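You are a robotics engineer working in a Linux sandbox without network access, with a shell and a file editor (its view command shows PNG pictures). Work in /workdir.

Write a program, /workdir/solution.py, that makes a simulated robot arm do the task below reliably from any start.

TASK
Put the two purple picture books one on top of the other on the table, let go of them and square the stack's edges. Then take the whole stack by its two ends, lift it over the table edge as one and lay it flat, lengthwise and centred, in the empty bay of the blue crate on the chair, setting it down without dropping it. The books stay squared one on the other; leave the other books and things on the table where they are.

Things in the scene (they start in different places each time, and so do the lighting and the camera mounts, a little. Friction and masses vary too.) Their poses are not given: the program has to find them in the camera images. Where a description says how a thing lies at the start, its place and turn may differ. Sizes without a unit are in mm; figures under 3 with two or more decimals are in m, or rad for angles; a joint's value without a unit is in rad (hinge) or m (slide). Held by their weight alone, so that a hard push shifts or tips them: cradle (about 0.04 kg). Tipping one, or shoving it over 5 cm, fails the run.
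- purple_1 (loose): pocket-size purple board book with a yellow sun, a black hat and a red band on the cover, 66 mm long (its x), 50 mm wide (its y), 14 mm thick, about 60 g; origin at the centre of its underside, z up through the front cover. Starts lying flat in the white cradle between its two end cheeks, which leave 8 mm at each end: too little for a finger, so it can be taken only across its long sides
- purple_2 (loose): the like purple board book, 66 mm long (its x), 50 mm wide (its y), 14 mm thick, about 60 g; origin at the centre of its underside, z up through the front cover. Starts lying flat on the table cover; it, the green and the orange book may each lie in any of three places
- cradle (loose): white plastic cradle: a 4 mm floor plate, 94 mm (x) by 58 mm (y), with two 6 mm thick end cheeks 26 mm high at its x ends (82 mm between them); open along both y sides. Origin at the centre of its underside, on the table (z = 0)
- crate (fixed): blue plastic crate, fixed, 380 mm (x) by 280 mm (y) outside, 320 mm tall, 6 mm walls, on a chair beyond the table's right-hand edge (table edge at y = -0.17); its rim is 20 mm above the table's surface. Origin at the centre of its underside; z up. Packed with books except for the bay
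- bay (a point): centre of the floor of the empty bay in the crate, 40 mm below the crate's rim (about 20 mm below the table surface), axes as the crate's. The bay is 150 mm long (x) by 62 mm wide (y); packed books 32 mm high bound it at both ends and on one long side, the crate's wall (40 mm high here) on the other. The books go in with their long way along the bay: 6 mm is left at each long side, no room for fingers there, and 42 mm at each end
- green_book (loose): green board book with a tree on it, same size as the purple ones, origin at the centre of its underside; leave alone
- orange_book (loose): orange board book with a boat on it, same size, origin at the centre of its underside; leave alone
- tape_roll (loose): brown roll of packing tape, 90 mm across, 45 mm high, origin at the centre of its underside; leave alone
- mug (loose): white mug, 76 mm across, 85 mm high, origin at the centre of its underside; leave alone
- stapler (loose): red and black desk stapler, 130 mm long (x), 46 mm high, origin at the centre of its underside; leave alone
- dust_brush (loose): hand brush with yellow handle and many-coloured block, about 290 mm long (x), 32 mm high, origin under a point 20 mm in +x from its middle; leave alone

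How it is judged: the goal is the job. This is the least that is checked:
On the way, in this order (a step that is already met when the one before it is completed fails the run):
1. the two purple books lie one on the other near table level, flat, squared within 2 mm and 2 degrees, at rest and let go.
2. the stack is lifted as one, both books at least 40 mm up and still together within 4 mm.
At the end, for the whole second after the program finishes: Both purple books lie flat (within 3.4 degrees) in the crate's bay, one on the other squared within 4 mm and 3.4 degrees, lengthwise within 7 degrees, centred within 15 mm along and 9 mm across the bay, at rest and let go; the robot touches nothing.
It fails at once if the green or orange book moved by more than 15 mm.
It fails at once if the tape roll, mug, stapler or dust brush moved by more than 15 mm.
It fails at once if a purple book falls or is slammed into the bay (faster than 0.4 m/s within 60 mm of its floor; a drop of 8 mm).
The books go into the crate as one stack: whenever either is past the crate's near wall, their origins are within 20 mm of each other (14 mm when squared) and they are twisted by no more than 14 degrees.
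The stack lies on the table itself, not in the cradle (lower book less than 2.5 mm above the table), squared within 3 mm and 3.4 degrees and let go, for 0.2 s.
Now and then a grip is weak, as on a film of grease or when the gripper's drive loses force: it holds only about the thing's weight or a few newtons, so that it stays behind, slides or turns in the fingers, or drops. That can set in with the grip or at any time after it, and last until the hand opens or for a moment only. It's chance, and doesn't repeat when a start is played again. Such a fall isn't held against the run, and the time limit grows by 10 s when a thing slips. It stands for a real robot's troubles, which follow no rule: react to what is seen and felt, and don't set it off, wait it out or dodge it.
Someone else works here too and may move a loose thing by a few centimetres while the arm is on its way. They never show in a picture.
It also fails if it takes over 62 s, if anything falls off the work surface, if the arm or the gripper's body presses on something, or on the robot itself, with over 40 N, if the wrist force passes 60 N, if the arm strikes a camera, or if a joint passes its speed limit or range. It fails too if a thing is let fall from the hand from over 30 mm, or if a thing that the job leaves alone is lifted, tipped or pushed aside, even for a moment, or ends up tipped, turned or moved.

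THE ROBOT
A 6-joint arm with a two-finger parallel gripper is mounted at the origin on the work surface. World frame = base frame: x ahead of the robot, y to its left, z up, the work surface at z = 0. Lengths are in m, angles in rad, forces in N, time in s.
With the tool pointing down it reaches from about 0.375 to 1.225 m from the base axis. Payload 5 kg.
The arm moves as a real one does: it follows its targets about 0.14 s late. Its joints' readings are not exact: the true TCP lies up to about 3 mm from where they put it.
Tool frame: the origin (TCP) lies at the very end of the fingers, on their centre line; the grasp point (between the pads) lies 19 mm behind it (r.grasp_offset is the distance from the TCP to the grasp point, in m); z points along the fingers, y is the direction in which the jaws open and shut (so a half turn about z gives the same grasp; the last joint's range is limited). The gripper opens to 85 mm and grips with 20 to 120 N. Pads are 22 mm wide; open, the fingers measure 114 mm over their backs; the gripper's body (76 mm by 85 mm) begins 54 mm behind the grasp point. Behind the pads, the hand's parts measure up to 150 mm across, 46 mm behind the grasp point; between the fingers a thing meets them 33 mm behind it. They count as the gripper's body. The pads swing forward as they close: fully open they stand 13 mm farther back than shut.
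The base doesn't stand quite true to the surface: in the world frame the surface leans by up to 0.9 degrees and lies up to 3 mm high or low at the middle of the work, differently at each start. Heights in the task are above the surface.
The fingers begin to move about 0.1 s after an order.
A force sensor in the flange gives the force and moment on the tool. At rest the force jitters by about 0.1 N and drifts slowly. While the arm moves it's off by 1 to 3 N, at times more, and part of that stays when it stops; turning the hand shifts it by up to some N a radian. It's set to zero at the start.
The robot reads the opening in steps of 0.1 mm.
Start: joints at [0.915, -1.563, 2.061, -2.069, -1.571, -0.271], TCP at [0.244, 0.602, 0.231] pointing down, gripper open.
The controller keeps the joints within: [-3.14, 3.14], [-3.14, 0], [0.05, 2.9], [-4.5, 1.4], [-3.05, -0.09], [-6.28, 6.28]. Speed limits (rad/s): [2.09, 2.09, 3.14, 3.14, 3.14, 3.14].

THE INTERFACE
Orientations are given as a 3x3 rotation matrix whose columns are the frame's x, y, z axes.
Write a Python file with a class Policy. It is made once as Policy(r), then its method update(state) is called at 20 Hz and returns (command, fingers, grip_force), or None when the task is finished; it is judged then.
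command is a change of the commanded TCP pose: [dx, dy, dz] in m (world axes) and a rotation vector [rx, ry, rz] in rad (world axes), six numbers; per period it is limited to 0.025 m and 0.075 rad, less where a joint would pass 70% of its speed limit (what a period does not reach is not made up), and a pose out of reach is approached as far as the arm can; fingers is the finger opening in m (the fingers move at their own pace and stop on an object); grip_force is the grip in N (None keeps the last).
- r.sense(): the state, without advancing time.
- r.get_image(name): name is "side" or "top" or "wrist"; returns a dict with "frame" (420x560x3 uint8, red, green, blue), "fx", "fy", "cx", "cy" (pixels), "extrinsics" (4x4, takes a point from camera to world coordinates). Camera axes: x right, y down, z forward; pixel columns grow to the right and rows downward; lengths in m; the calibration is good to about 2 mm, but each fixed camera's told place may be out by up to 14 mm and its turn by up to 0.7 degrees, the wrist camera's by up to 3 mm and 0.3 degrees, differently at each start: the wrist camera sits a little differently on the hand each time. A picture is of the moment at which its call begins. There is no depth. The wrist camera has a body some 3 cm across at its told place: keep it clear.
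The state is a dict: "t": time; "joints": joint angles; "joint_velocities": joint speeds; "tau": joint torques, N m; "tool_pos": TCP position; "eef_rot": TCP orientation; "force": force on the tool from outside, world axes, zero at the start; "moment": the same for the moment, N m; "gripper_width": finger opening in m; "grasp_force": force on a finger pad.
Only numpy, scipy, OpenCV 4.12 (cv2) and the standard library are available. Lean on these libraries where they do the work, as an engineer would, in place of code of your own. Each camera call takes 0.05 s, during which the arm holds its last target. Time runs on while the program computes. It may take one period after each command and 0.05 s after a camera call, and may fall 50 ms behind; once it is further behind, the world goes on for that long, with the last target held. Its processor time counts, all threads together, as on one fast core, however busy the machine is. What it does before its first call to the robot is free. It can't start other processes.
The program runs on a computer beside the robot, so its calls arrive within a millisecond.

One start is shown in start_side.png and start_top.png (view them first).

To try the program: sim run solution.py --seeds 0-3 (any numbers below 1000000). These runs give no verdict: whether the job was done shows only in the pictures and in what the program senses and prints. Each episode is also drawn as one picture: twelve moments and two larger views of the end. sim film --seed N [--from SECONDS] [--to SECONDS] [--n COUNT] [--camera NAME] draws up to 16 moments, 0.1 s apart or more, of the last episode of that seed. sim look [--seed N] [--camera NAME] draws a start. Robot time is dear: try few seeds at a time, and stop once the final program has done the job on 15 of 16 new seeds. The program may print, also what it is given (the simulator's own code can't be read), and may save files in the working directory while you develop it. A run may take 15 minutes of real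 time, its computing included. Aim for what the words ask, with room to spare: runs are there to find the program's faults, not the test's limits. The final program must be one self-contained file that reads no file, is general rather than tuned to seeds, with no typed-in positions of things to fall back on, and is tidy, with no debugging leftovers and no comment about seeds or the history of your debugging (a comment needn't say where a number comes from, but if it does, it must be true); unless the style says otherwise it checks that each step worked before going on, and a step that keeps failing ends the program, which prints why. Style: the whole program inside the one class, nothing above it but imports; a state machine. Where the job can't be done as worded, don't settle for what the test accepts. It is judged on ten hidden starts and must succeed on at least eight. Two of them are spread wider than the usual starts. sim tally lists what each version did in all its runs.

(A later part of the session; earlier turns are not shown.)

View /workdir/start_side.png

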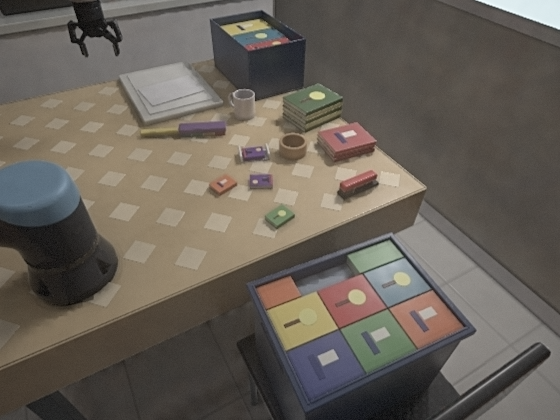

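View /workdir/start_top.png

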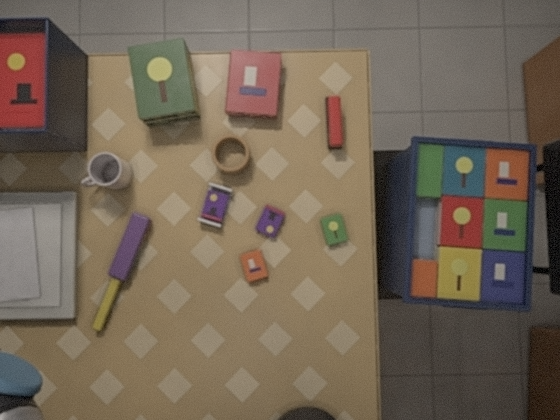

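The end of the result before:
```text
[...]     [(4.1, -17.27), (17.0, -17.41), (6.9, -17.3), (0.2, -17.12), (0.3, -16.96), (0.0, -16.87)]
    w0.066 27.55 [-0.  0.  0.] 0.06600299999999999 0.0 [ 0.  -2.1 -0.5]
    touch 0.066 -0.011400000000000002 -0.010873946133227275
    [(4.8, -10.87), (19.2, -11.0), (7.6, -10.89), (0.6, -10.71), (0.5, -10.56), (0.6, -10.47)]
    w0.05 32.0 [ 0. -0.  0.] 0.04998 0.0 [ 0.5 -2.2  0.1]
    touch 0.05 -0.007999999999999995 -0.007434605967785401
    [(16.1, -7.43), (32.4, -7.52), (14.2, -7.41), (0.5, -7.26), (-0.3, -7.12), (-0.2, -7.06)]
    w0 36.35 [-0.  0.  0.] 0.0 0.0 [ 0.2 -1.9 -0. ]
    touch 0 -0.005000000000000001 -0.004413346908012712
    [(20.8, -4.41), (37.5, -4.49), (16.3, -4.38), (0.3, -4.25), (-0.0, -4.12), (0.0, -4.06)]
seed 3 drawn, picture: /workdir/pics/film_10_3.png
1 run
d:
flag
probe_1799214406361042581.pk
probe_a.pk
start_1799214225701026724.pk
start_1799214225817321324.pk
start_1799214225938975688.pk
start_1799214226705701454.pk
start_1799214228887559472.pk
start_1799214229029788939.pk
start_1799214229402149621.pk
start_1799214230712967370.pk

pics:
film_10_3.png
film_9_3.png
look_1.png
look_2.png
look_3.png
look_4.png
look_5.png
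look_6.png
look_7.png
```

```bash
cd /workdir; python3 -c "
import cv2,numpy as np,pickle
D,L=pickle.load(open('d/probe_a.pk','rb'))
im=[d[1]['frame'][...,::-1] for d in D[1:]]
cv2.imwrite('m.png',np.vstack([np.hstack(im[i:i+3]) for i in (0,3,6,9)]))"
```

View /workdir/m.png

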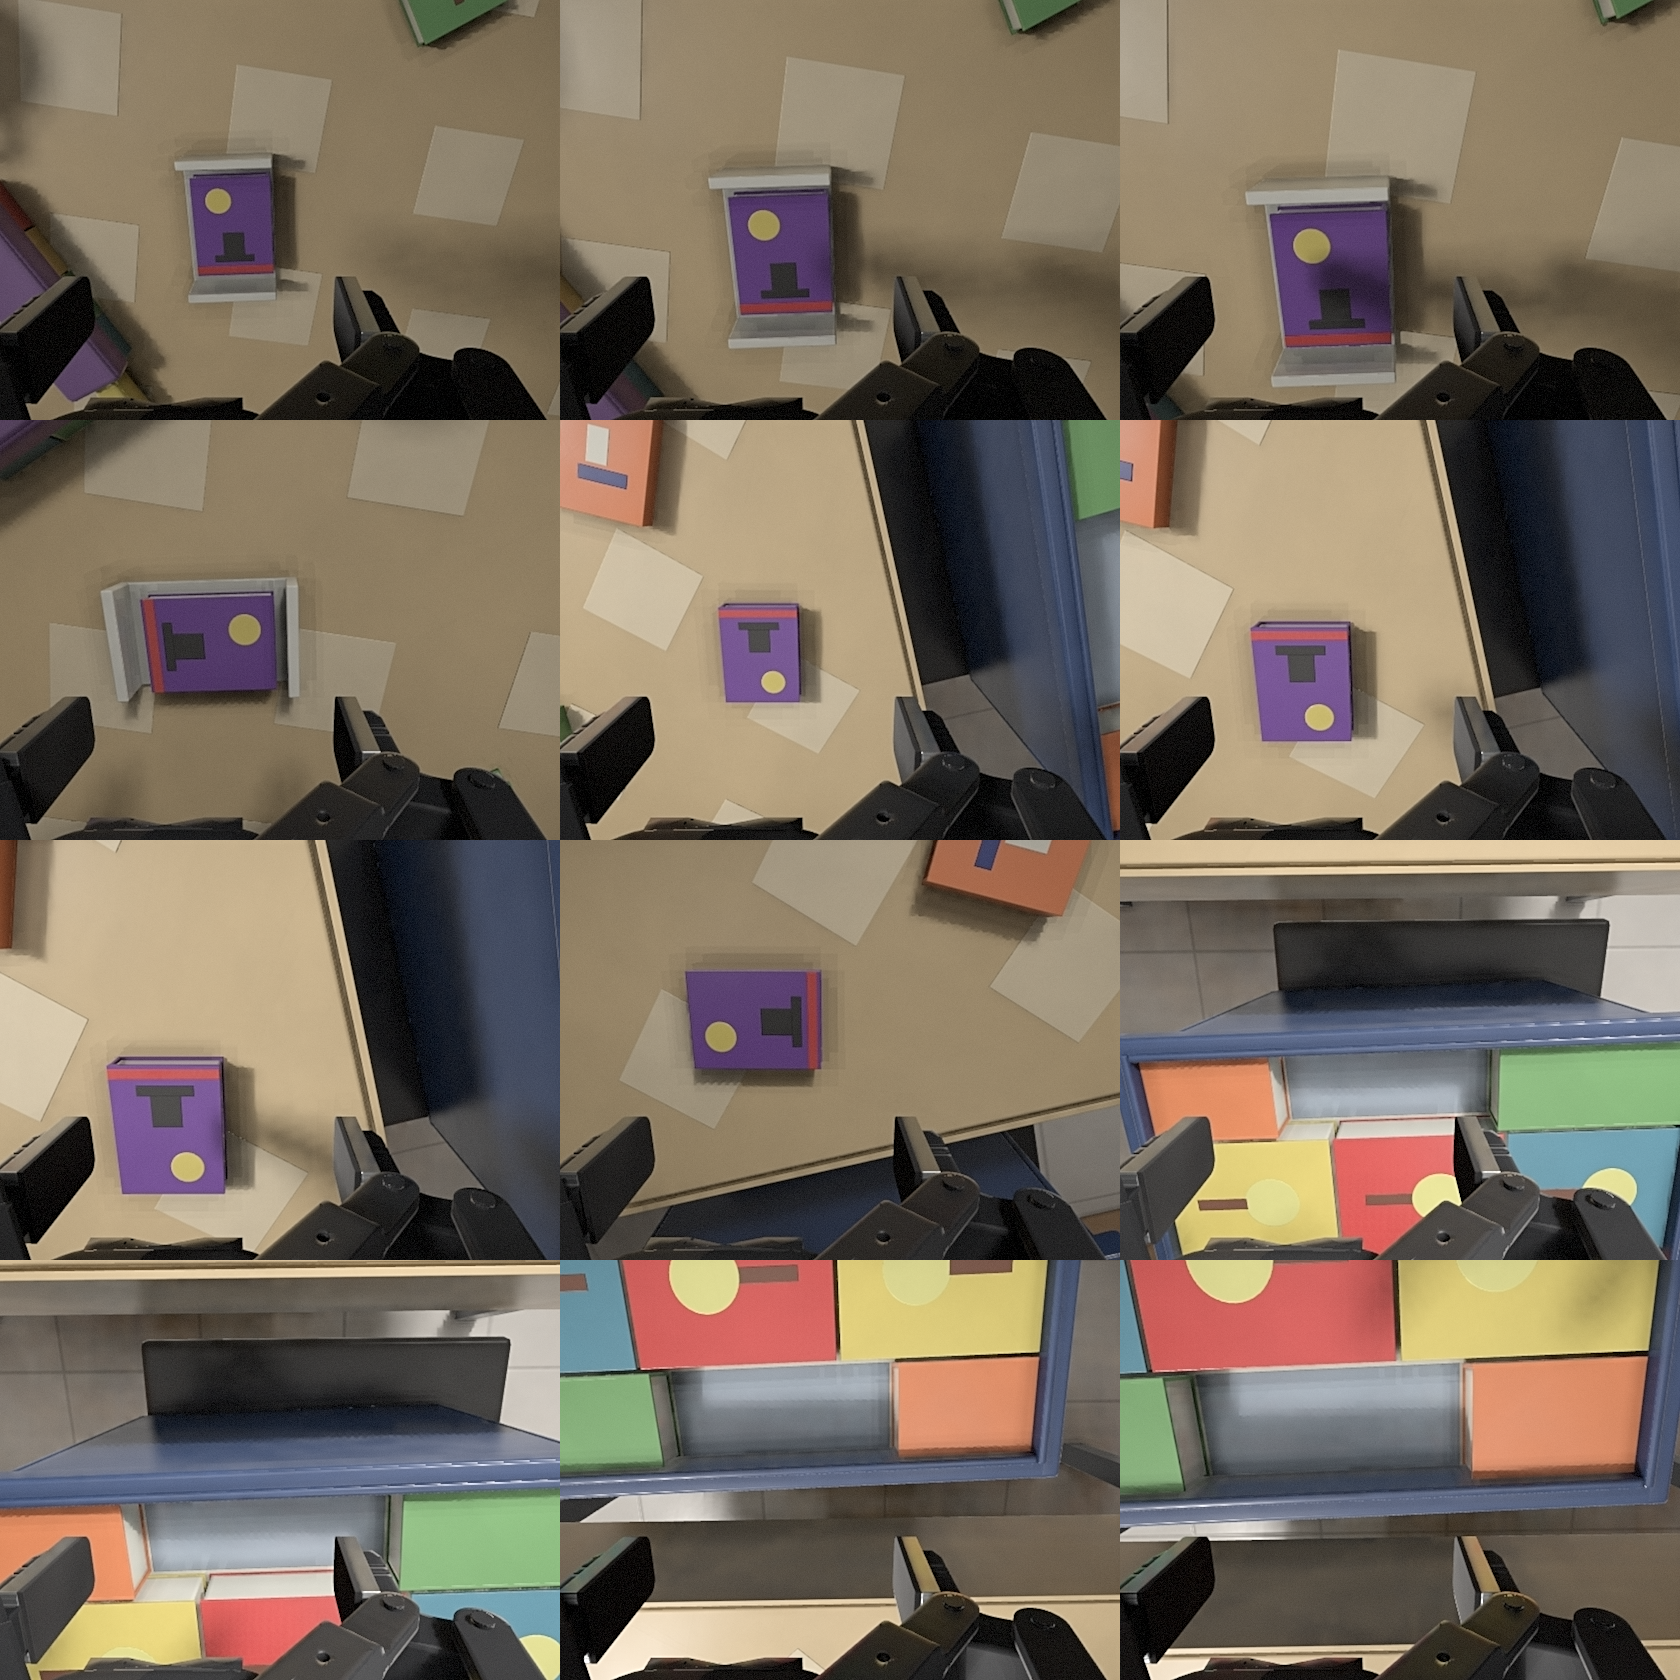

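```bash
cd /workdir; cat > b.py <<'E'
import cv2,numpy as np,pickle
D,L=pickle.load(open('d/probe_a.pk','rb'))
def rect(im,c,yaw,hx,hy,res):
    xs=np.arange(-hx,hx,res)+res/2;ys=np.arange(hy,-hy,-res)-res/2
    X,Y=np.meshgrid(xs,ys);P=np.stack([c[0]+X*np.cos(yaw)-Y*np.sin(yaw),c[1]+X*np.sin(yaw)+Y*np.cos(yaw),np.full_like(X,c[2])],-1)
    E=im['extrinsics'];c=(P-E[:3,3])@E[:3,:3]
    return cv2.remap(im['frame'],(im['fx']*c[...,0]/c[...,2]+im['cx']).astype('f4'),(im['fy']*c[...,1]/c[...,2]+im['cy']).astype('f4'),cv2.INTER_CUBIC)[...,::-1].copy()
if __name__=='__main__':
  o=[rect(D[i][1],[.428,.281,.016],-.625,.055,.045,.0002) for i in (1,3,4)]+[rect(D[i][1],[.516,-.085,.010],-.245+np.pi,.055,.045,.0002) for i in (5,7,8)]
  b=[rect(D[i][1],[.45,-.33,.008],0,.206,.1,.0005) for i in (9,10,11,12)]
  b=np.vstack([np.hstack(b[:2]),np.hstack(b[2:])]);o=np.vstack([np.hstack(o[:3]),np.hstack(o[3:])])
  cv2.imwrite('m.png',np.vstack([o[:,:b.shape[1]],b[:,:o.shape[1]]]))
E
python3 b.py
```

View /workdir/m.png

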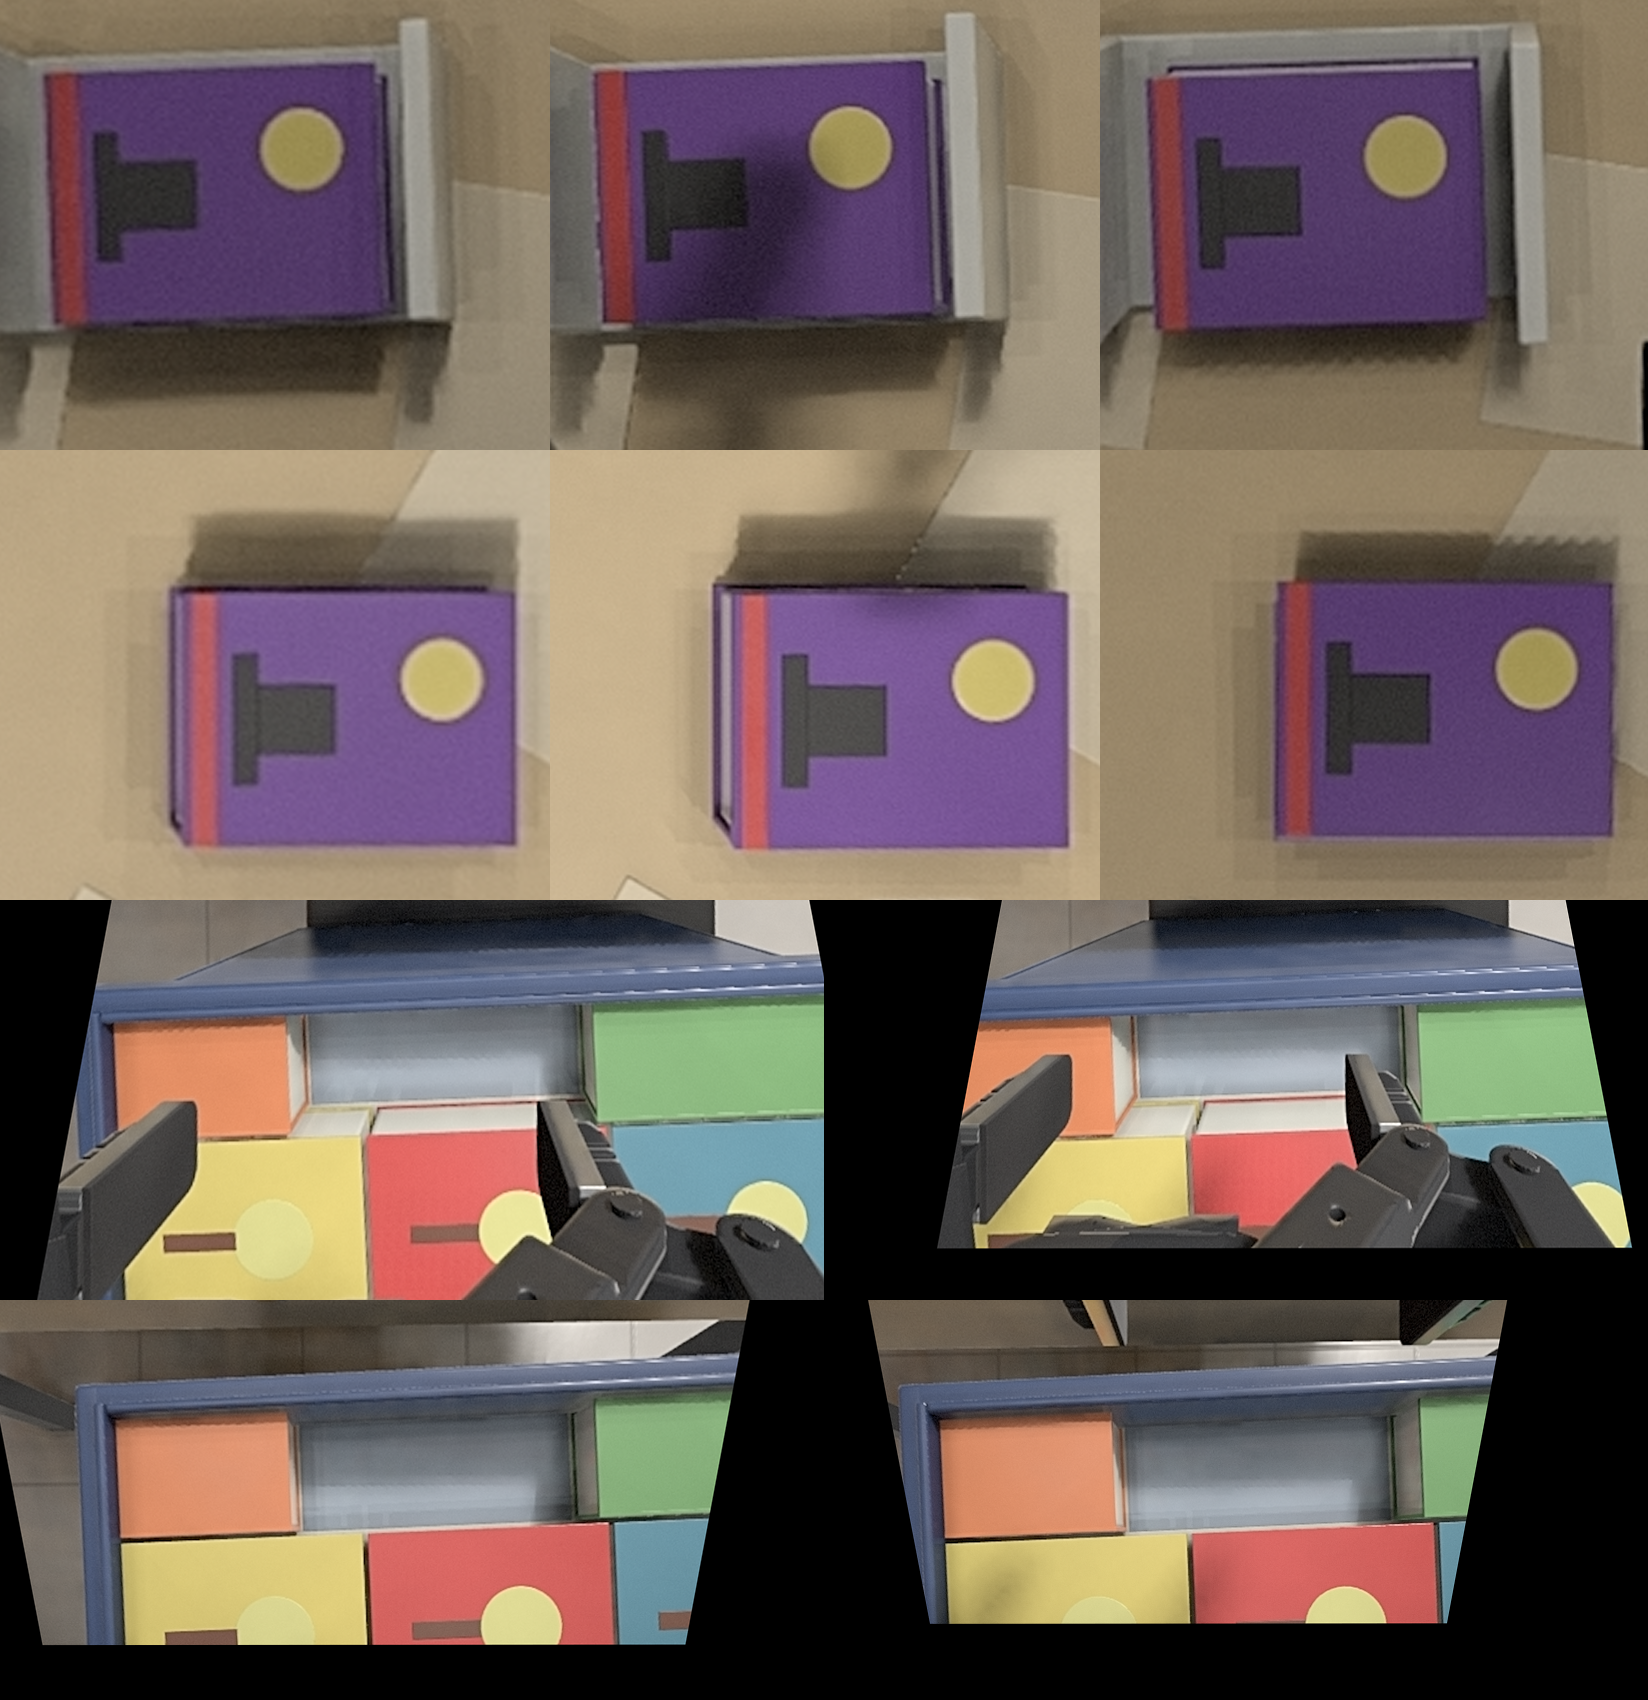

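```bash
cd /workdir; cat > c.py <<'E'
import cv2,numpy as np,pickle,glob
Ds=[pickle.load(open(f,'rb')) for f in sorted(glob.glob('d/start*'))]
o=[]
for D in Ds:
    im=D['wrist'];st=D['st'];print(im['fx'],im['cx'],im['cy'],st['gripper_width'])
    f=cv2.resize(np.clip(255*(im['frame'][...,::-1]/255.)**.6,0,255).astype('u1'),None,fx=4,fy=4,interpolation=cv2.INTER_CUBIC)
    for s in (-1,1):
        P=np.array([[11,s*42.5,-50],[11,s*42.5,-13],[-11,s*42.5,-13],[-11,s*42.5,-50],[11,s*42.5,-13],[11,s*49,-13]])*1e-3@st['eef_rot'].T+st['tool_pos']
        E=im['extrinsics'];c=(P-E[:3,3])@E[:3,:3];uv=c[:,:2]/c[:,2:]*im['fx']+[im['cx'],im['cy']]
        for p in uv: cv2.circle(f,tuple(((p+.5)*4).astype(int).tolist()),3,(0,0,255),-1)
    o.append(np.hstack([f[1060:1500,0:420],f[1060:1500,1260:1660]]))
cv2.imwrite('m.png',np.vstack([np.hstack(o[i:i+2]) for i in (0,2,4,6)]))
E
python3 c.py
```

View /workdir/m.png

```text
402.3598027500597 277.02510865542297 210.94808673439437 0.085407
402.3598027500597 277.02510865542297 210.94808673439437 0.085407
402.3598027500597 277.02510865542297 210.94808673439437 0.085407
402.3598027500597 277.02510865542297 210.94808673439437 0.085407
402.3598027500597 277.02510865542297 210.94808673439437 0.085407
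402.3598027500597 277.02510865542297 210.94808673439437 0.085407
402.3598027500597 277.02510865542297 210.94808673439437 0.085407
402.3598027500597 277.02510865542297 210.94808673439437 0.085407
```

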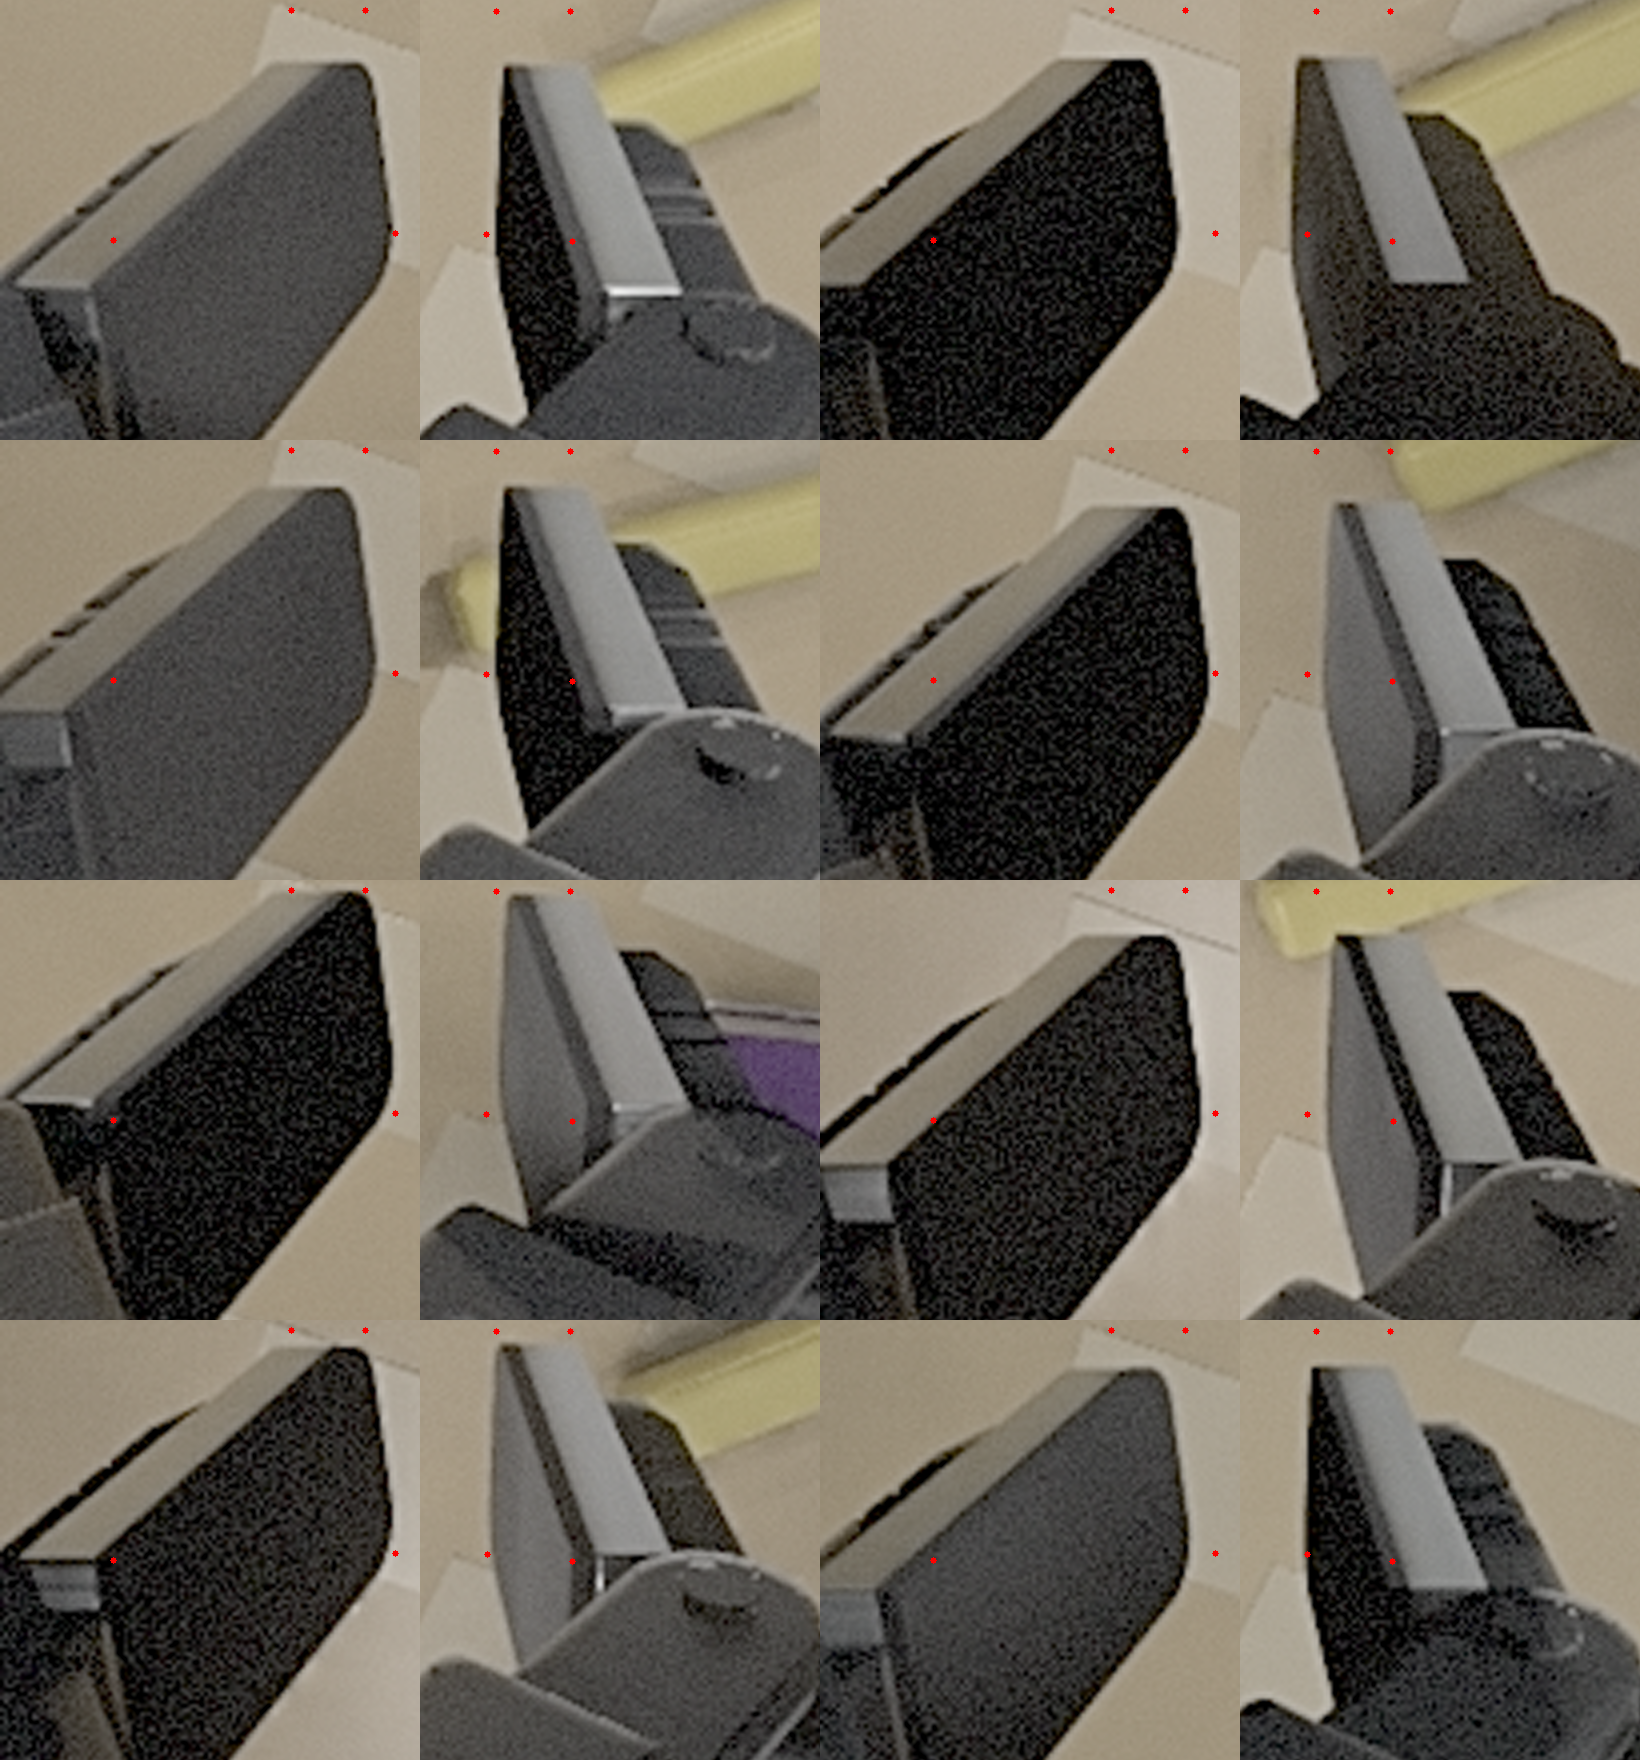

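```bash
cd /workdir; cat > vis.py <<'E'
import cv2
import numpy as np
from scipy.optimize import least_squares
from scipy.spatial.transform import Rotation
class V:
    LENGTH, WIDTH, THICK = 0.066, 0.050, 0.014
    SUN, SUN_RADIUS = np.array([0.0182, 0.0077, 0.0]), 0.0081
    BAND=(-0.0314,-0.0266); BRIM=(-0.0237,-0.0185,0.0131); CROWN=(-0.003,0.007)
    @staticmethod
    def pose(p, yaw=0.0):
        T = np.eye(4); T[:3, :3] = Rotation.from_euler("z", yaw).as_matrix(); T[:3, 3] = p
        return T
    @staticmethod
    def apply(T, p): return p @ T[:3, :3].T + T[:3, 3]
    @staticmethod
    def project(im, p):
        E = im["extrinsics"]; c = (p - E[:3, 3]) @ E[:3, :3]
        return c[..., :2] / c[..., 2:] * [im["fx"], im["fy"]] + [im["cx"], im["cy"]]
    @staticmethod
    def sample(ch, uv):
        return cv2.remap(ch, uv.astype(np.float32), None, cv2.INTER_LINEAR)
    @staticmethod
    def edges(segs, step):
        P, Tn, I = [], [], []
        for i,(a, b) in enumerate(segs):
            a, b = np.array(a, float), np.array(b, float); L = np.linalg.norm(b - a); n = max(1, round(L / step))
            P += [a + (b - a) * (k + .5) / n for k in range(n)]; Tn += [(b - a) / L] * n; I+=[i]*n
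        return np.array(P), np.array(Tn), np.array(I)
    def fit(self, im, ch, model, T, prior, reaches, contrast):
        P, Tn = model[:2]
        def moved(x):
            M = T.copy(); M[:3, :3] = cv2.Rodrigues(x[3:])[0] @ T[:3, :3]; M[:3, 3] += x[:3]; return M
        x = np.zeros(6)
        for reach in reaches:
            M = moved(x); uv = self.project(im, self.apply(M, P))
            t = self.project(im, self.apply(M, P + 1e-4 * Tn)) - uv
            n = t[:, ::-1] * [-1, 1] / np.linalg.norm(t, axis=1, keepdims=True)
            s = np.arange(-reach - 1, reach + 1.5)
            q = uv[:, None] + s[None, :, None] * n[:, None]
            prof = self.sample(ch, q); g = prof[:, :-2] - prof[:, 2:]
            k = g[:, 1:-1].argmax(1) + 1; i = np.arange(len(k)); a, b, c = g[i, k - 1], g[i, k], g[i, k + 1]
            off = s[k + 1] + np.clip(.5 * (a - c) / np.minimum(a - 2 * b + c, -1e-6), -1, 1)
            ok = (b > contrast) & ((q > 0) & (q < np.array(ch.shape[::-1]) - 1)).all((1, 2))
            tg = uv + off[:, None] * n
            def res(x): return np.r_[((self.project(im, self.apply(moved(x), P[ok])) - tg[ok]) * n[ok]).sum(1), x / prior]
            sol = least_squares(res, x, loss="soft_l1", f_scale=.4, x_scale=[.001]*3+[.02]*3, max_nfev=8, ftol=1e-3)
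            x = sol.x
        r=np.full(len(P),np.nan); r[ok]=sol.fun[:-6]
        return moved(x), r
E
cat > e.py <<'E'
from vis import *
import pickle,glob,time
np.set_printoptions(precision=2,suppress=True,linewidth=200)
v=V()
def fing(st):
    h=st['gripper_width']/2;z=-.013
    # high (bright) side on the left when walking along the segment in the picture
    S=[((-.008,-h,z),(.008,-h,z)),((-.011,-h,z-.03),(-.011,-h,z-.004)),((.011,-h-.0005,z),(.011,-h-.003,z)),
       ((.008,h,z),(-.008,h,z)),((-.011,h,z-.004),(-.011,h,z-.025)),((.011,h+.006,z),(.011,h+.0005,z))]
    return v.edges([(b,a) for a,b in S],.001)
def tool(st):
    T=np.eye(4);T[:3,:3]=st['eef_rot'];T[:3,3]=st['tool_pos'];return T
def calib(im,st,show=True):
    ch=cv2.GaussianBlur(np.sqrt(im['frame'].astype('f4').mean(2)),(0,0),.8)
    ch=cv2.GaussianBlur(im['frame'].astype('f4').mean(2),(0,0),.8)
    m=fing(st);T=tool(st)
    M,r=v.fit(im,ch,m,T,np.array([.01]*3+[1e-3]*3),(20,8,3),10)
    d=(np.linalg.inv(T)@M)
    if show: print(d[:3,3]*1e3,np.degrees(Rotation.from_matrix(d[:3,:3]).as_rotvec()),np.array([np.nanmedian(r[m[2]==i]) for i in range(6)]),np.mean(np.abs(r)<1))
    return np.linalg.inv(d)
if __name__=='__main__':
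  for f in sorted(glob.glob('d/start*')):
    D=pickle.load(open(f,'rb'));calib(D['wrist'],D['st'])
  D,L=pickle.load(open('d/probe_a.pk','rb'))
  print()
  for tag,im,st in D[1:]: calib(im,st)
E
python3 e.py
```

```text
[-2.62  0.4  -0.61] [-0.01 -0.    0.01] [ 0.03 -0.02   nan -0.12  0.09   nan] 0.8620689655172413
[-1.82 -2.03 -1.79] [ 0.01  0.   -0.01] [-0.01  0.     nan  0.12 -0.18 -3.47] 0.8390804597701149
[-0.31  0.11 -2.67] [ 0.01  0.   -0.01] [-0.02  0.02   nan  0.16 -0.12   nan] 0.8620689655172413
[-2.19  0.93 -2.36] [ 0.03 -0.   -0.04] [-0.08  0.04   nan  0.39 -0.2    nan] 0.8735632183908046
[1.68 0.65 0.17] [-0.  0.  0.] [ 0.01 -0.01   nan -0.04  0.03   nan] 0.8505747126436781
[-0.68  0.89 -3.47] [ 0.02 -0.   -0.02] [-0.09  0.04  0.36  0.28 -0.17 -2.44] 0.8850574712643678
[-0.14  0.    1.01] [ 0.01 -0.   -0.01] [ 0.01 -0.01   nan  0.17 -0.19 -3.17] 0.8505747126436781
[-0.73 -0.82 -2.01] [ 0. -0. -0.] [ 0.01  0.     nan  0.09 -0.19 -3.4 ] 0.8390804597701149

[-0.3   0.11 -2.39] [ 0.01  0.   -0.01] [-0.05  0.04   nan  0.1  -0.11   nan] 0.8735632183908046
[-0.3   0.1  -2.57] [ 0.01  0.   -0.02] [-0.05  0.01   nan  0.22 -0.13   nan] 0.8505747126436781
[-0.26  0.13 -2.61] [ 0.01  0.   -0.  ] [-0.02 -0.01   nan  0.3  -0.05   nan] 0.7701149425287356
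[-0.31  0.14 -2.54] [ 0.01  0.   -0.01] [-0.04  0.01   nan  0.05 -0.09   nan] 0.8735632183908046
[-0.26  0.09 -2.56] [ 0.01  0.   -0.01] [-0.04  0.01   nan  0.09 -0.08   nan] 0.8735632183908046
[-0.33  0.15 -2.75] [-0.01 -0.    0.06] [ 0.1  -0.09   nan  0.15 -0.12 -4.44] 0.8275862068965517
[-0.39  0.25 -2.98] [-0.01 -0.    0.24] [ 0.11 -0.08   nan  0.67 -0.16 -3.57] 0.7241379310344828
[-0.38  0.1  -2.48] [ 0.  0. -0.] [-0.01 -0.01   nan  0.04  0.03   nan] 0.8620689655172413
[-0.25  0.16 -2.69] [ 0.01  0.   -0.01] [-0.01  0.     nan  0.1  -0.16 -3.46] 0.8390804597701149
[-0.28  0.14 -2.66] [ 0.01  0.   -0.01] [-0.02  0.03   nan  0.06 -0.08   nan] 0.8620689655172413
[-0.12  0.3  -2.97] [-0.02 -0.    0.06] [ 0.11 -0.07   nan -4.97  0.16 -6.79] 0.632183908045977
[ 5.91  2.48 -7.2 ] [ 0.02  0.   -3.32] [-0.24  0.09   nan  1.09 -0.78  0.36] 0.5402298850574713
/workdir/e.py:19: RuntimeWarning: All-NaN slice encountered
  if show: print(d[:3,3]*1e3,np.degrees(Rotation.from_matrix(d[:3,:3]).as_rotvec()),np.array([np.nanmedian(r[m[2]==i]) for i in range(6)]),np.mean(np.abs(r)<1))
```

```bash
cd /workdir; cat > f.py <<'E'
from e import *
def loop(c): return [((*c[i],0),(*c[(i+1)%len(c)],0)) for i in range(len(c))]
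def cover():
    b0,b1=v.BAND;r0,r1,rw=v.BRIM;c1,cw=v.CROWN;e=.001
    S=[((b1,-.022),(b1,.022)),((r0,rw-e),(r0,-rw+e)),((r0+e,-rw),(r1-e,-rw)),((r1-e,rw),(r0+e,rw)),((r1,-rw+e),(r1,-cw-e)),((r1,cw+e),(r1,rw-e)),
       ((r1+e,-cw),(c1-e,-cw)),((c1-e,cw),(r1+e,cw)),((c1,-cw+e),(c1,cw-e))]
    S=[((*b,0),(*a,0)) for a,b in S]
    a=np.linspace(0,2*np.pi,33)[::-1];c=v.SUN+v.SUN_RADIUS*np.c_[np.cos(a),np.sin(a),0*a]
    S+=list(zip(c[:-1],c[1:]))
    S+=[((.033,-.023,0),(.033,.023,0)),((.031,.025,0),(-.024,.025,0)),((-.024,-.025,0),(.031,-.025,0))]
    return v.edges(S,.0016)
def chan(im):
    f=im['frame'].astype('f4');return cv2.GaussianBlur(f[...,2]-f[...,1],(0,0),.9)
if __name__=='__main__':
  D,L=pickle.load(open('d/probe_a.pk','rb'))
  d=calib(D[2][1],D[2][2]);m=cover()
  for use in (0,1):
   for i in range(1,9):
    tag,im,st=D[i];im=dict(im);T=tool(st)
    if use: im['extrinsics']=T@d@np.linalg.inv(T)@im['extrinsics']
    T0=v.pose([.416,.287,.016],-.58) if i<5 else v.pose([.5015,-.0785,.010],-.245+np.pi)
    t=time.process_time()
    M,r=v.fit(im,chan(im),m,T0,np.array([1,1,1,.02,.02,1]),(14,6,3),5)
    print(tag,M[:3,3]*1e3,Rotation.from_matrix(M[:3,:3]).as_euler('ZYX',degrees=True),np.array([np.nanmedian(r[m[2]==i]) for i in list(range(9))+[41,42,43]]),np.nanmean(r[(m[2]>8)&(m[2]<41)]).round(2),np.mean(np.abs(r)<1).round(2),round(time.process_time()-t,3))
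E
python3 f.py 2>&1 | grep -v -i warn
```

```text
  if show: print(d[:3,3]*1e3,np.degrees(Rotation.from_matrix(d[:3,:3]).as_rotvec()),np.array([np.nanmedian(r[m[2]==i]) for i in range(6)]),np.mean(np.abs(r)<1))
[-0.3   0.1  -2.57] [ 0.01  0.   -0.02] [-0.05  0.01   nan  0.22 -0.13   nan] 0.8505747126436781
b0_0.12 [422.31 292.46  19.01] [-33.81  -0.83   0.15] [-0.24 -0.87 -0.61 -0.35 -0.11 -0.16 -0.47 -0.2  -0.4  -2.96  0.08 -0.09] -0.14 0.92 0.026
b0_0.07 [422.1  292.84  18.25] [-33.96  -1.72   0.52] [-0.21 -0.62 -0.44 -0.24 -0.17 -0.17 -0.36 -0.25 -0.08 -0.02  0.08 -0.11] -0.04 1.0 0.024
b0_0.04 [422.26 292.77  18.33] [-33.9   -1.39   0.56] [-0.1  -0.39 -0.63 -0.25 -0.15 -0.24 -0.3  -0.29 -0.13 -0.08  0.09 -0.08] -0.06 1.0 0.023
b0_rot [421.96 292.14  17.6 ] [-33.74  -0.76   0.37] [-0.08 -0.5  -0.33 -0.19 -0.5  -0.29 -0.3  -0.16 -0.52 -0.24  0.17 -0.04] 0.0 1.0 0.02
b1_0.12 [505.08 -74.55  15.93] [165.61   2.27  -0.96] [-0.26 -0.92 -0.18 -0.96  0.06  0.04  0.04 -0.75 -0.14 -0.03 -0.18 -0.  ] -0.28 1.0 0.022
b1_0.07 [505.1  -74.4   14.94] [165.71   1.78  -0.86] [-0.22 -0.62 -0.15 -0.84  0.11  0.03  0.07 -0.74 -0.05 -0.04 -0.2  -0.  ] -0.25 1.0 0.024
b1_0.04 [504.89 -73.94  13.78] [165.82   1.18  -0.61] [-0.14 -0.4  -0.12 -0.53  0.01  0.07 -0.03 -0.42 -0.1  -0.02 -0.13 -0.04] -0.25 1.0 0.023
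b1_rot [505.23 -73.96  15.1 ] [166.25   2.13   0.38] [-0.03 -0.74 -1.02 -0.08 -0.08 -0.02 -0.8   0.05 -0.31 -0.05  0.05 -0.25] -0.38 0.95 0.021
b0_0.12 [422.58 292.36  16.4 ] [-33.85  -0.81   0.14] [-0.24 -0.9  -0.57 -0.35 -0.12 -0.21 -0.47 -0.21 -0.39 -3.07  0.06 -0.1 ] -0.15 0.92 0.025
b0_0.07 [422.4  292.74  15.7 ] [-33.98  -1.74   0.48] [-0.21 -0.62 -0.44 -0.23 -0.16 -0.17 -0.35 -0.25 -0.08 -0.02  0.06 -0.12] -0.04 1.0 0.025
b0_0.04 [422.55 292.69  15.72] [-33.92  -1.36   0.57] [-0.1  -0.39 -0.65 -0.29 -0.16 -0.26 -0.33 -0.28 -0.18 -0.08  0.09 -0.09] -0.09 1.0 0.028
b0_rot [422.06 292.43  15.02] [-33.76  -0.76   0.35] [-0.06 -0.44 -0.35 -0.19 -0.43 -0.34 -0.3  -0.16 -0.53 -0.23  0.19 -0.04] -0.0 1.0 0.024
b1_0.12 [505.39 -74.54  13.35] [165.6    2.26  -0.93] [-0.26 -0.92 -0.16 -0.96  0.06  0.03  0.05 -0.73 -0.14 -0.03 -0.18 -0.  ] -0.27 1.0 0.02
b1_0.07 [505.42 -74.39  12.38] [165.7    1.79  -0.83] [-0.21 -0.61 -0.17 -0.87  0.11  0.04  0.09 -0.71 -0.05 -0.04 -0.17 -0.02] -0.26 1.0 0.023
b1_0.04 [505.21 -73.92  11.19] [165.81   1.18  -0.6 ] [-0.14 -0.4  -0.13 -0.49  0.01  0.08 -0.03 -0.42 -0.1  -0.03 -0.13 -0.05] -0.25 1.0 0.025
b1_rot [505.22 -73.64  12.54] [166.23   2.17   0.37] [-0.04 -0.74 -1.02 -0.09 -0.08 -0.01 -0.81  0.06 -0.31 -0.04  0.05 -0.25] -0.39 0.95 0.018
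```

```bash
cd /workdir; cat > g.py <<'E'
from f import *
D,L=pickle.load(open('d/probe_a.pk','rb'))
d=calib(D[2][1],D[2][2]);m=cover()
obs=[];Ms=[]
for i in range(1,9):
    tag,im,st=D[i];im=dict(im);T=tool(st);C=d@np.linalg.inv(T)@im['extrinsics'];im['extrinsics']=T@C
    T0=v.pose([.421,.292,.016],-.58) if i<5 else v.pose([.505,-.074,.010],-.245+np.pi)
    M,r=v.fit(im,chan(im),m,T0,np.array([1,1,1,.02,.02,1]),(8,4,3),5)
    uv=v.project(im,v.apply(M,m[0]));t=v.project(im,v.apply(M,m[0]+1e-4*m[1]))-uv;n=t[:,::-1]*[-1,1]/np.linalg.norm(t,axis=1,keepdims=True)
    ok=np.abs(r)<1.5;obs.append((i>4,im,T,C,ok,uv-r[:,None]*n,n));Ms.append(M)
N=np.c_[m[1][:,1],-m[1][:,0],0*m[1][:,0]];I=m[2];sun=(I>8)&(I<41)
def dT(x): 
    A=np.eye(4);A[:3,:3]=cv2.Rodrigues(x[3:])[0];A[:3,3]=x[:3];return A
for free in ('','o','ok'):
  def res(x):
    P=m[0].copy()
    for j in range(9): P[I==j]+=N[I==j]*x[18+j]*1e-3
    P[sun]+=np.r_[x[27:29],0]*1e-3-N[sun]*x[29]*1e-3
    P[I>40]+=N[I>40]*x[30]*1e-3
    R=[]
    for b,im,T,C,ok,tg,n in obs:
        M=Ms[6 if b else 2]@dT(x[6*b:6*b+6]*1e-3);i2=dict(im);i2['extrinsics']=T@dT(x[12:18]*1e-3)@C
        uv=v.project(i2,v.apply(M,P));c=np.array([im['cx'],im['cy']]);q=(uv-c)/im['fx'];uv=c+(uv-c)*(1+x[31]*1e-2+x[32]*1e-2*(q**2).sum(1,keepdims=True))
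        R.append(((uv-tg)*n).sum(1)[ok])
    return np.r_[np.concatenate(R),x[12:15]/[2,2,.01],x[15:18]/4,x[30]*(1 if 'o' in free else 100),x[31:33]*(1 if 'k' in free else 100)]
  s=least_squares(res,np.zeros(33));x=s.x
  print(free,'rms',s.fun.std().round(3),'cam',x[12:18],'edges',x[18:27],'sun',x[27:30],'outl',x[30:].round(2))
  for b in (0,1):
    M=Ms[6 if b else 2]@dT(x[6*b:6*b+6]*1e-3);print(M[:3,3]*1e3,np.degrees(M[:2,2]))
print([N[I==j][0] for j in list(range(9))+[41]],N[sun][0],m[0][sun][0])
E
python3 g.py 2>&1 | grep -v -i -e warn -e show
```

```text
[-0.3   0.1  -2.57] [ 0.01  0.   -0.02] [-0.05  0.01   nan  0.22 -0.13   nan] 0.8505747126436781
 rms 0.271 cam [-0.39  0.14  0.    1.    3.67 -0.  ] edges [-0.15  0.54  0.2   0.22 -0.14 -0.14  0.15  0.16 -0.02] sun [-0.12  0.27 -0.11] outl [ 0.  0. -0.]
[422.28 292.53  16.23] [-1.58  0.08]
[505.17 -74.11  11.64] [-1.12 -0.13]
o rms 0.255 cam [ 0.81  0.56  0.    3.53 -1.07 -0.01] edges [0.19 0.23 0.02 0.04 0.1  0.11 0.05 0.07 0.04] sun [ 0.07  0.38 -0.01] outl [ 0.38 -0.    0.  ]
[422.27 292.69  13.71] [-1.18 -0.23]
[505.02 -73.64   9.19] [-0.75 -0.28]
ok rms 0.252 cam [ 0.77  0.68  0.    3.11 -2.56 -0.01] edges [ 0.39  0.05 -0.07 -0.05  0.25  0.26  0.    0.02  0.09] sun [0.15 0.43 0.04] outl [ 0.55 -1.07 -0.19]
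[422.27 292.76  14.58] [-1.01 -0.32]
[504.93 -73.4   10.08] [-0.55 -0.4 ]
[array([-1., -0.,  0.]), array([ 1., -0.,  0.]), array([ 0.,  1., -0.]), array([ 0., -1.,  0.]), array([-1., -0.,  0.]), array([-1., -0.,  0.]), array([ 0.,  1., -0.]), array([ 0., -1.,  0.]), array([-1., -0.,  0.]), array([ 1., -0.,  0.])] [-1.   0.1 -0. ] [0.03 0.01 0.  ]
```

```bash
cd /workdir; cat > h.py <<'E'
from f import *
from b import rect
D,L=pickle.load(open('d/probe_a.pk','rb'))
d=calib(D[2][1],D[2][2])
def bay(hx=.0765,hy=.030,ry=.033):
    S=[((-hx,-.025),(-hx,.025)),((hx,.025),(hx,-.025)),((-.03,-ry),(.07,-ry)),((-.14,-ry),(-.05,-ry)),((-hx-.005,hy),(-hx-.06,hy)),((hx+.06,hy),(hx+.005,hy))]
    S[2]=S[2][::-1];S[3]=((-.05,-ry),(-.07,-ry))
    return v.edges([((*a,0),(*b,0)) for a,b in S],.002)
o=[]
for i in range(9,13):
    tag,im,st=D[i];im=dict(im);T=tool(st);im['extrinsics']=T@d@np.linalg.inv(T)@im['extrinsics']
    f=im['frame'].astype('f4');ch=cv2.GaussianBlur(np.maximum(f[...,0],f[...,1])-f[...,2],(0,0),.9);m=bay()
    M,r=v.fit(im,ch,m,v.pose([.464,-.3135,.007],.04),np.array([1,1,1,.005,.005,1]),(10,5,3),5)
    print(tag,M[:3,3]*1e3,Rotation.from_matrix(M[:3,:3]).as_euler('ZYX',degrees=True),np.array([np.nanmedian(r[m[2]==i]) for i in range(6)]),np.mean(np.abs(r)<1))
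    R=rect(im,[.464,-.3135,.007],.04,.1,.06,.00025)
    for x in (-75,75): cv2.line(R,(400+x*4,0),(400+x*4,480),(255,0,255),1)
    for x in (-31,31): cv2.line(R,(0,240+x*4),(800,240+x*4),(255,0,255),1)
    o.append(R)
cv2.imwrite('m.png',np.vstack([np.hstack(o[:2]),np.hstack(o[2:])]))
E
python3 h.py 2>&1 | grep -v -i -e warn -e show
```

View /workdir/m.png

```text
[-0.3   0.1  -2.57] [ 0.01  0.   -0.02] [-0.05  0.01   nan  0.22 -0.13   nan] 0.8505747126436781
bay1.6_0.12 [ 464.67 -313.85    5.75] [ 2.37 -0.11  2.89] [ 0.09  0.09 -0.08 -0.11  0.07  0.06] 0.927710843373494
bay1.6_0.07 [ 465.09 -314.09    5.77] [ 2.34 -0.16  3.31] [ 0.19  0.06 -0.1  -0.12  0.07  0.05] 0.8855421686746988
bay-1.6_0.12 [ 464.21 -311.98    6.2 ] [ 2.64 -3.14  1.95] [-0.49 -0.3   0.49 -0.24 -0.19 -0.94] 0.9156626506024096
bay-1.6_0.07 [ 465.11 -312.37    5.53] [ 2.35 -1.52 -1.49] [ 0.23  0.43 -0.17 -0.03  0.16  1.21] 0.8373493975903614
```

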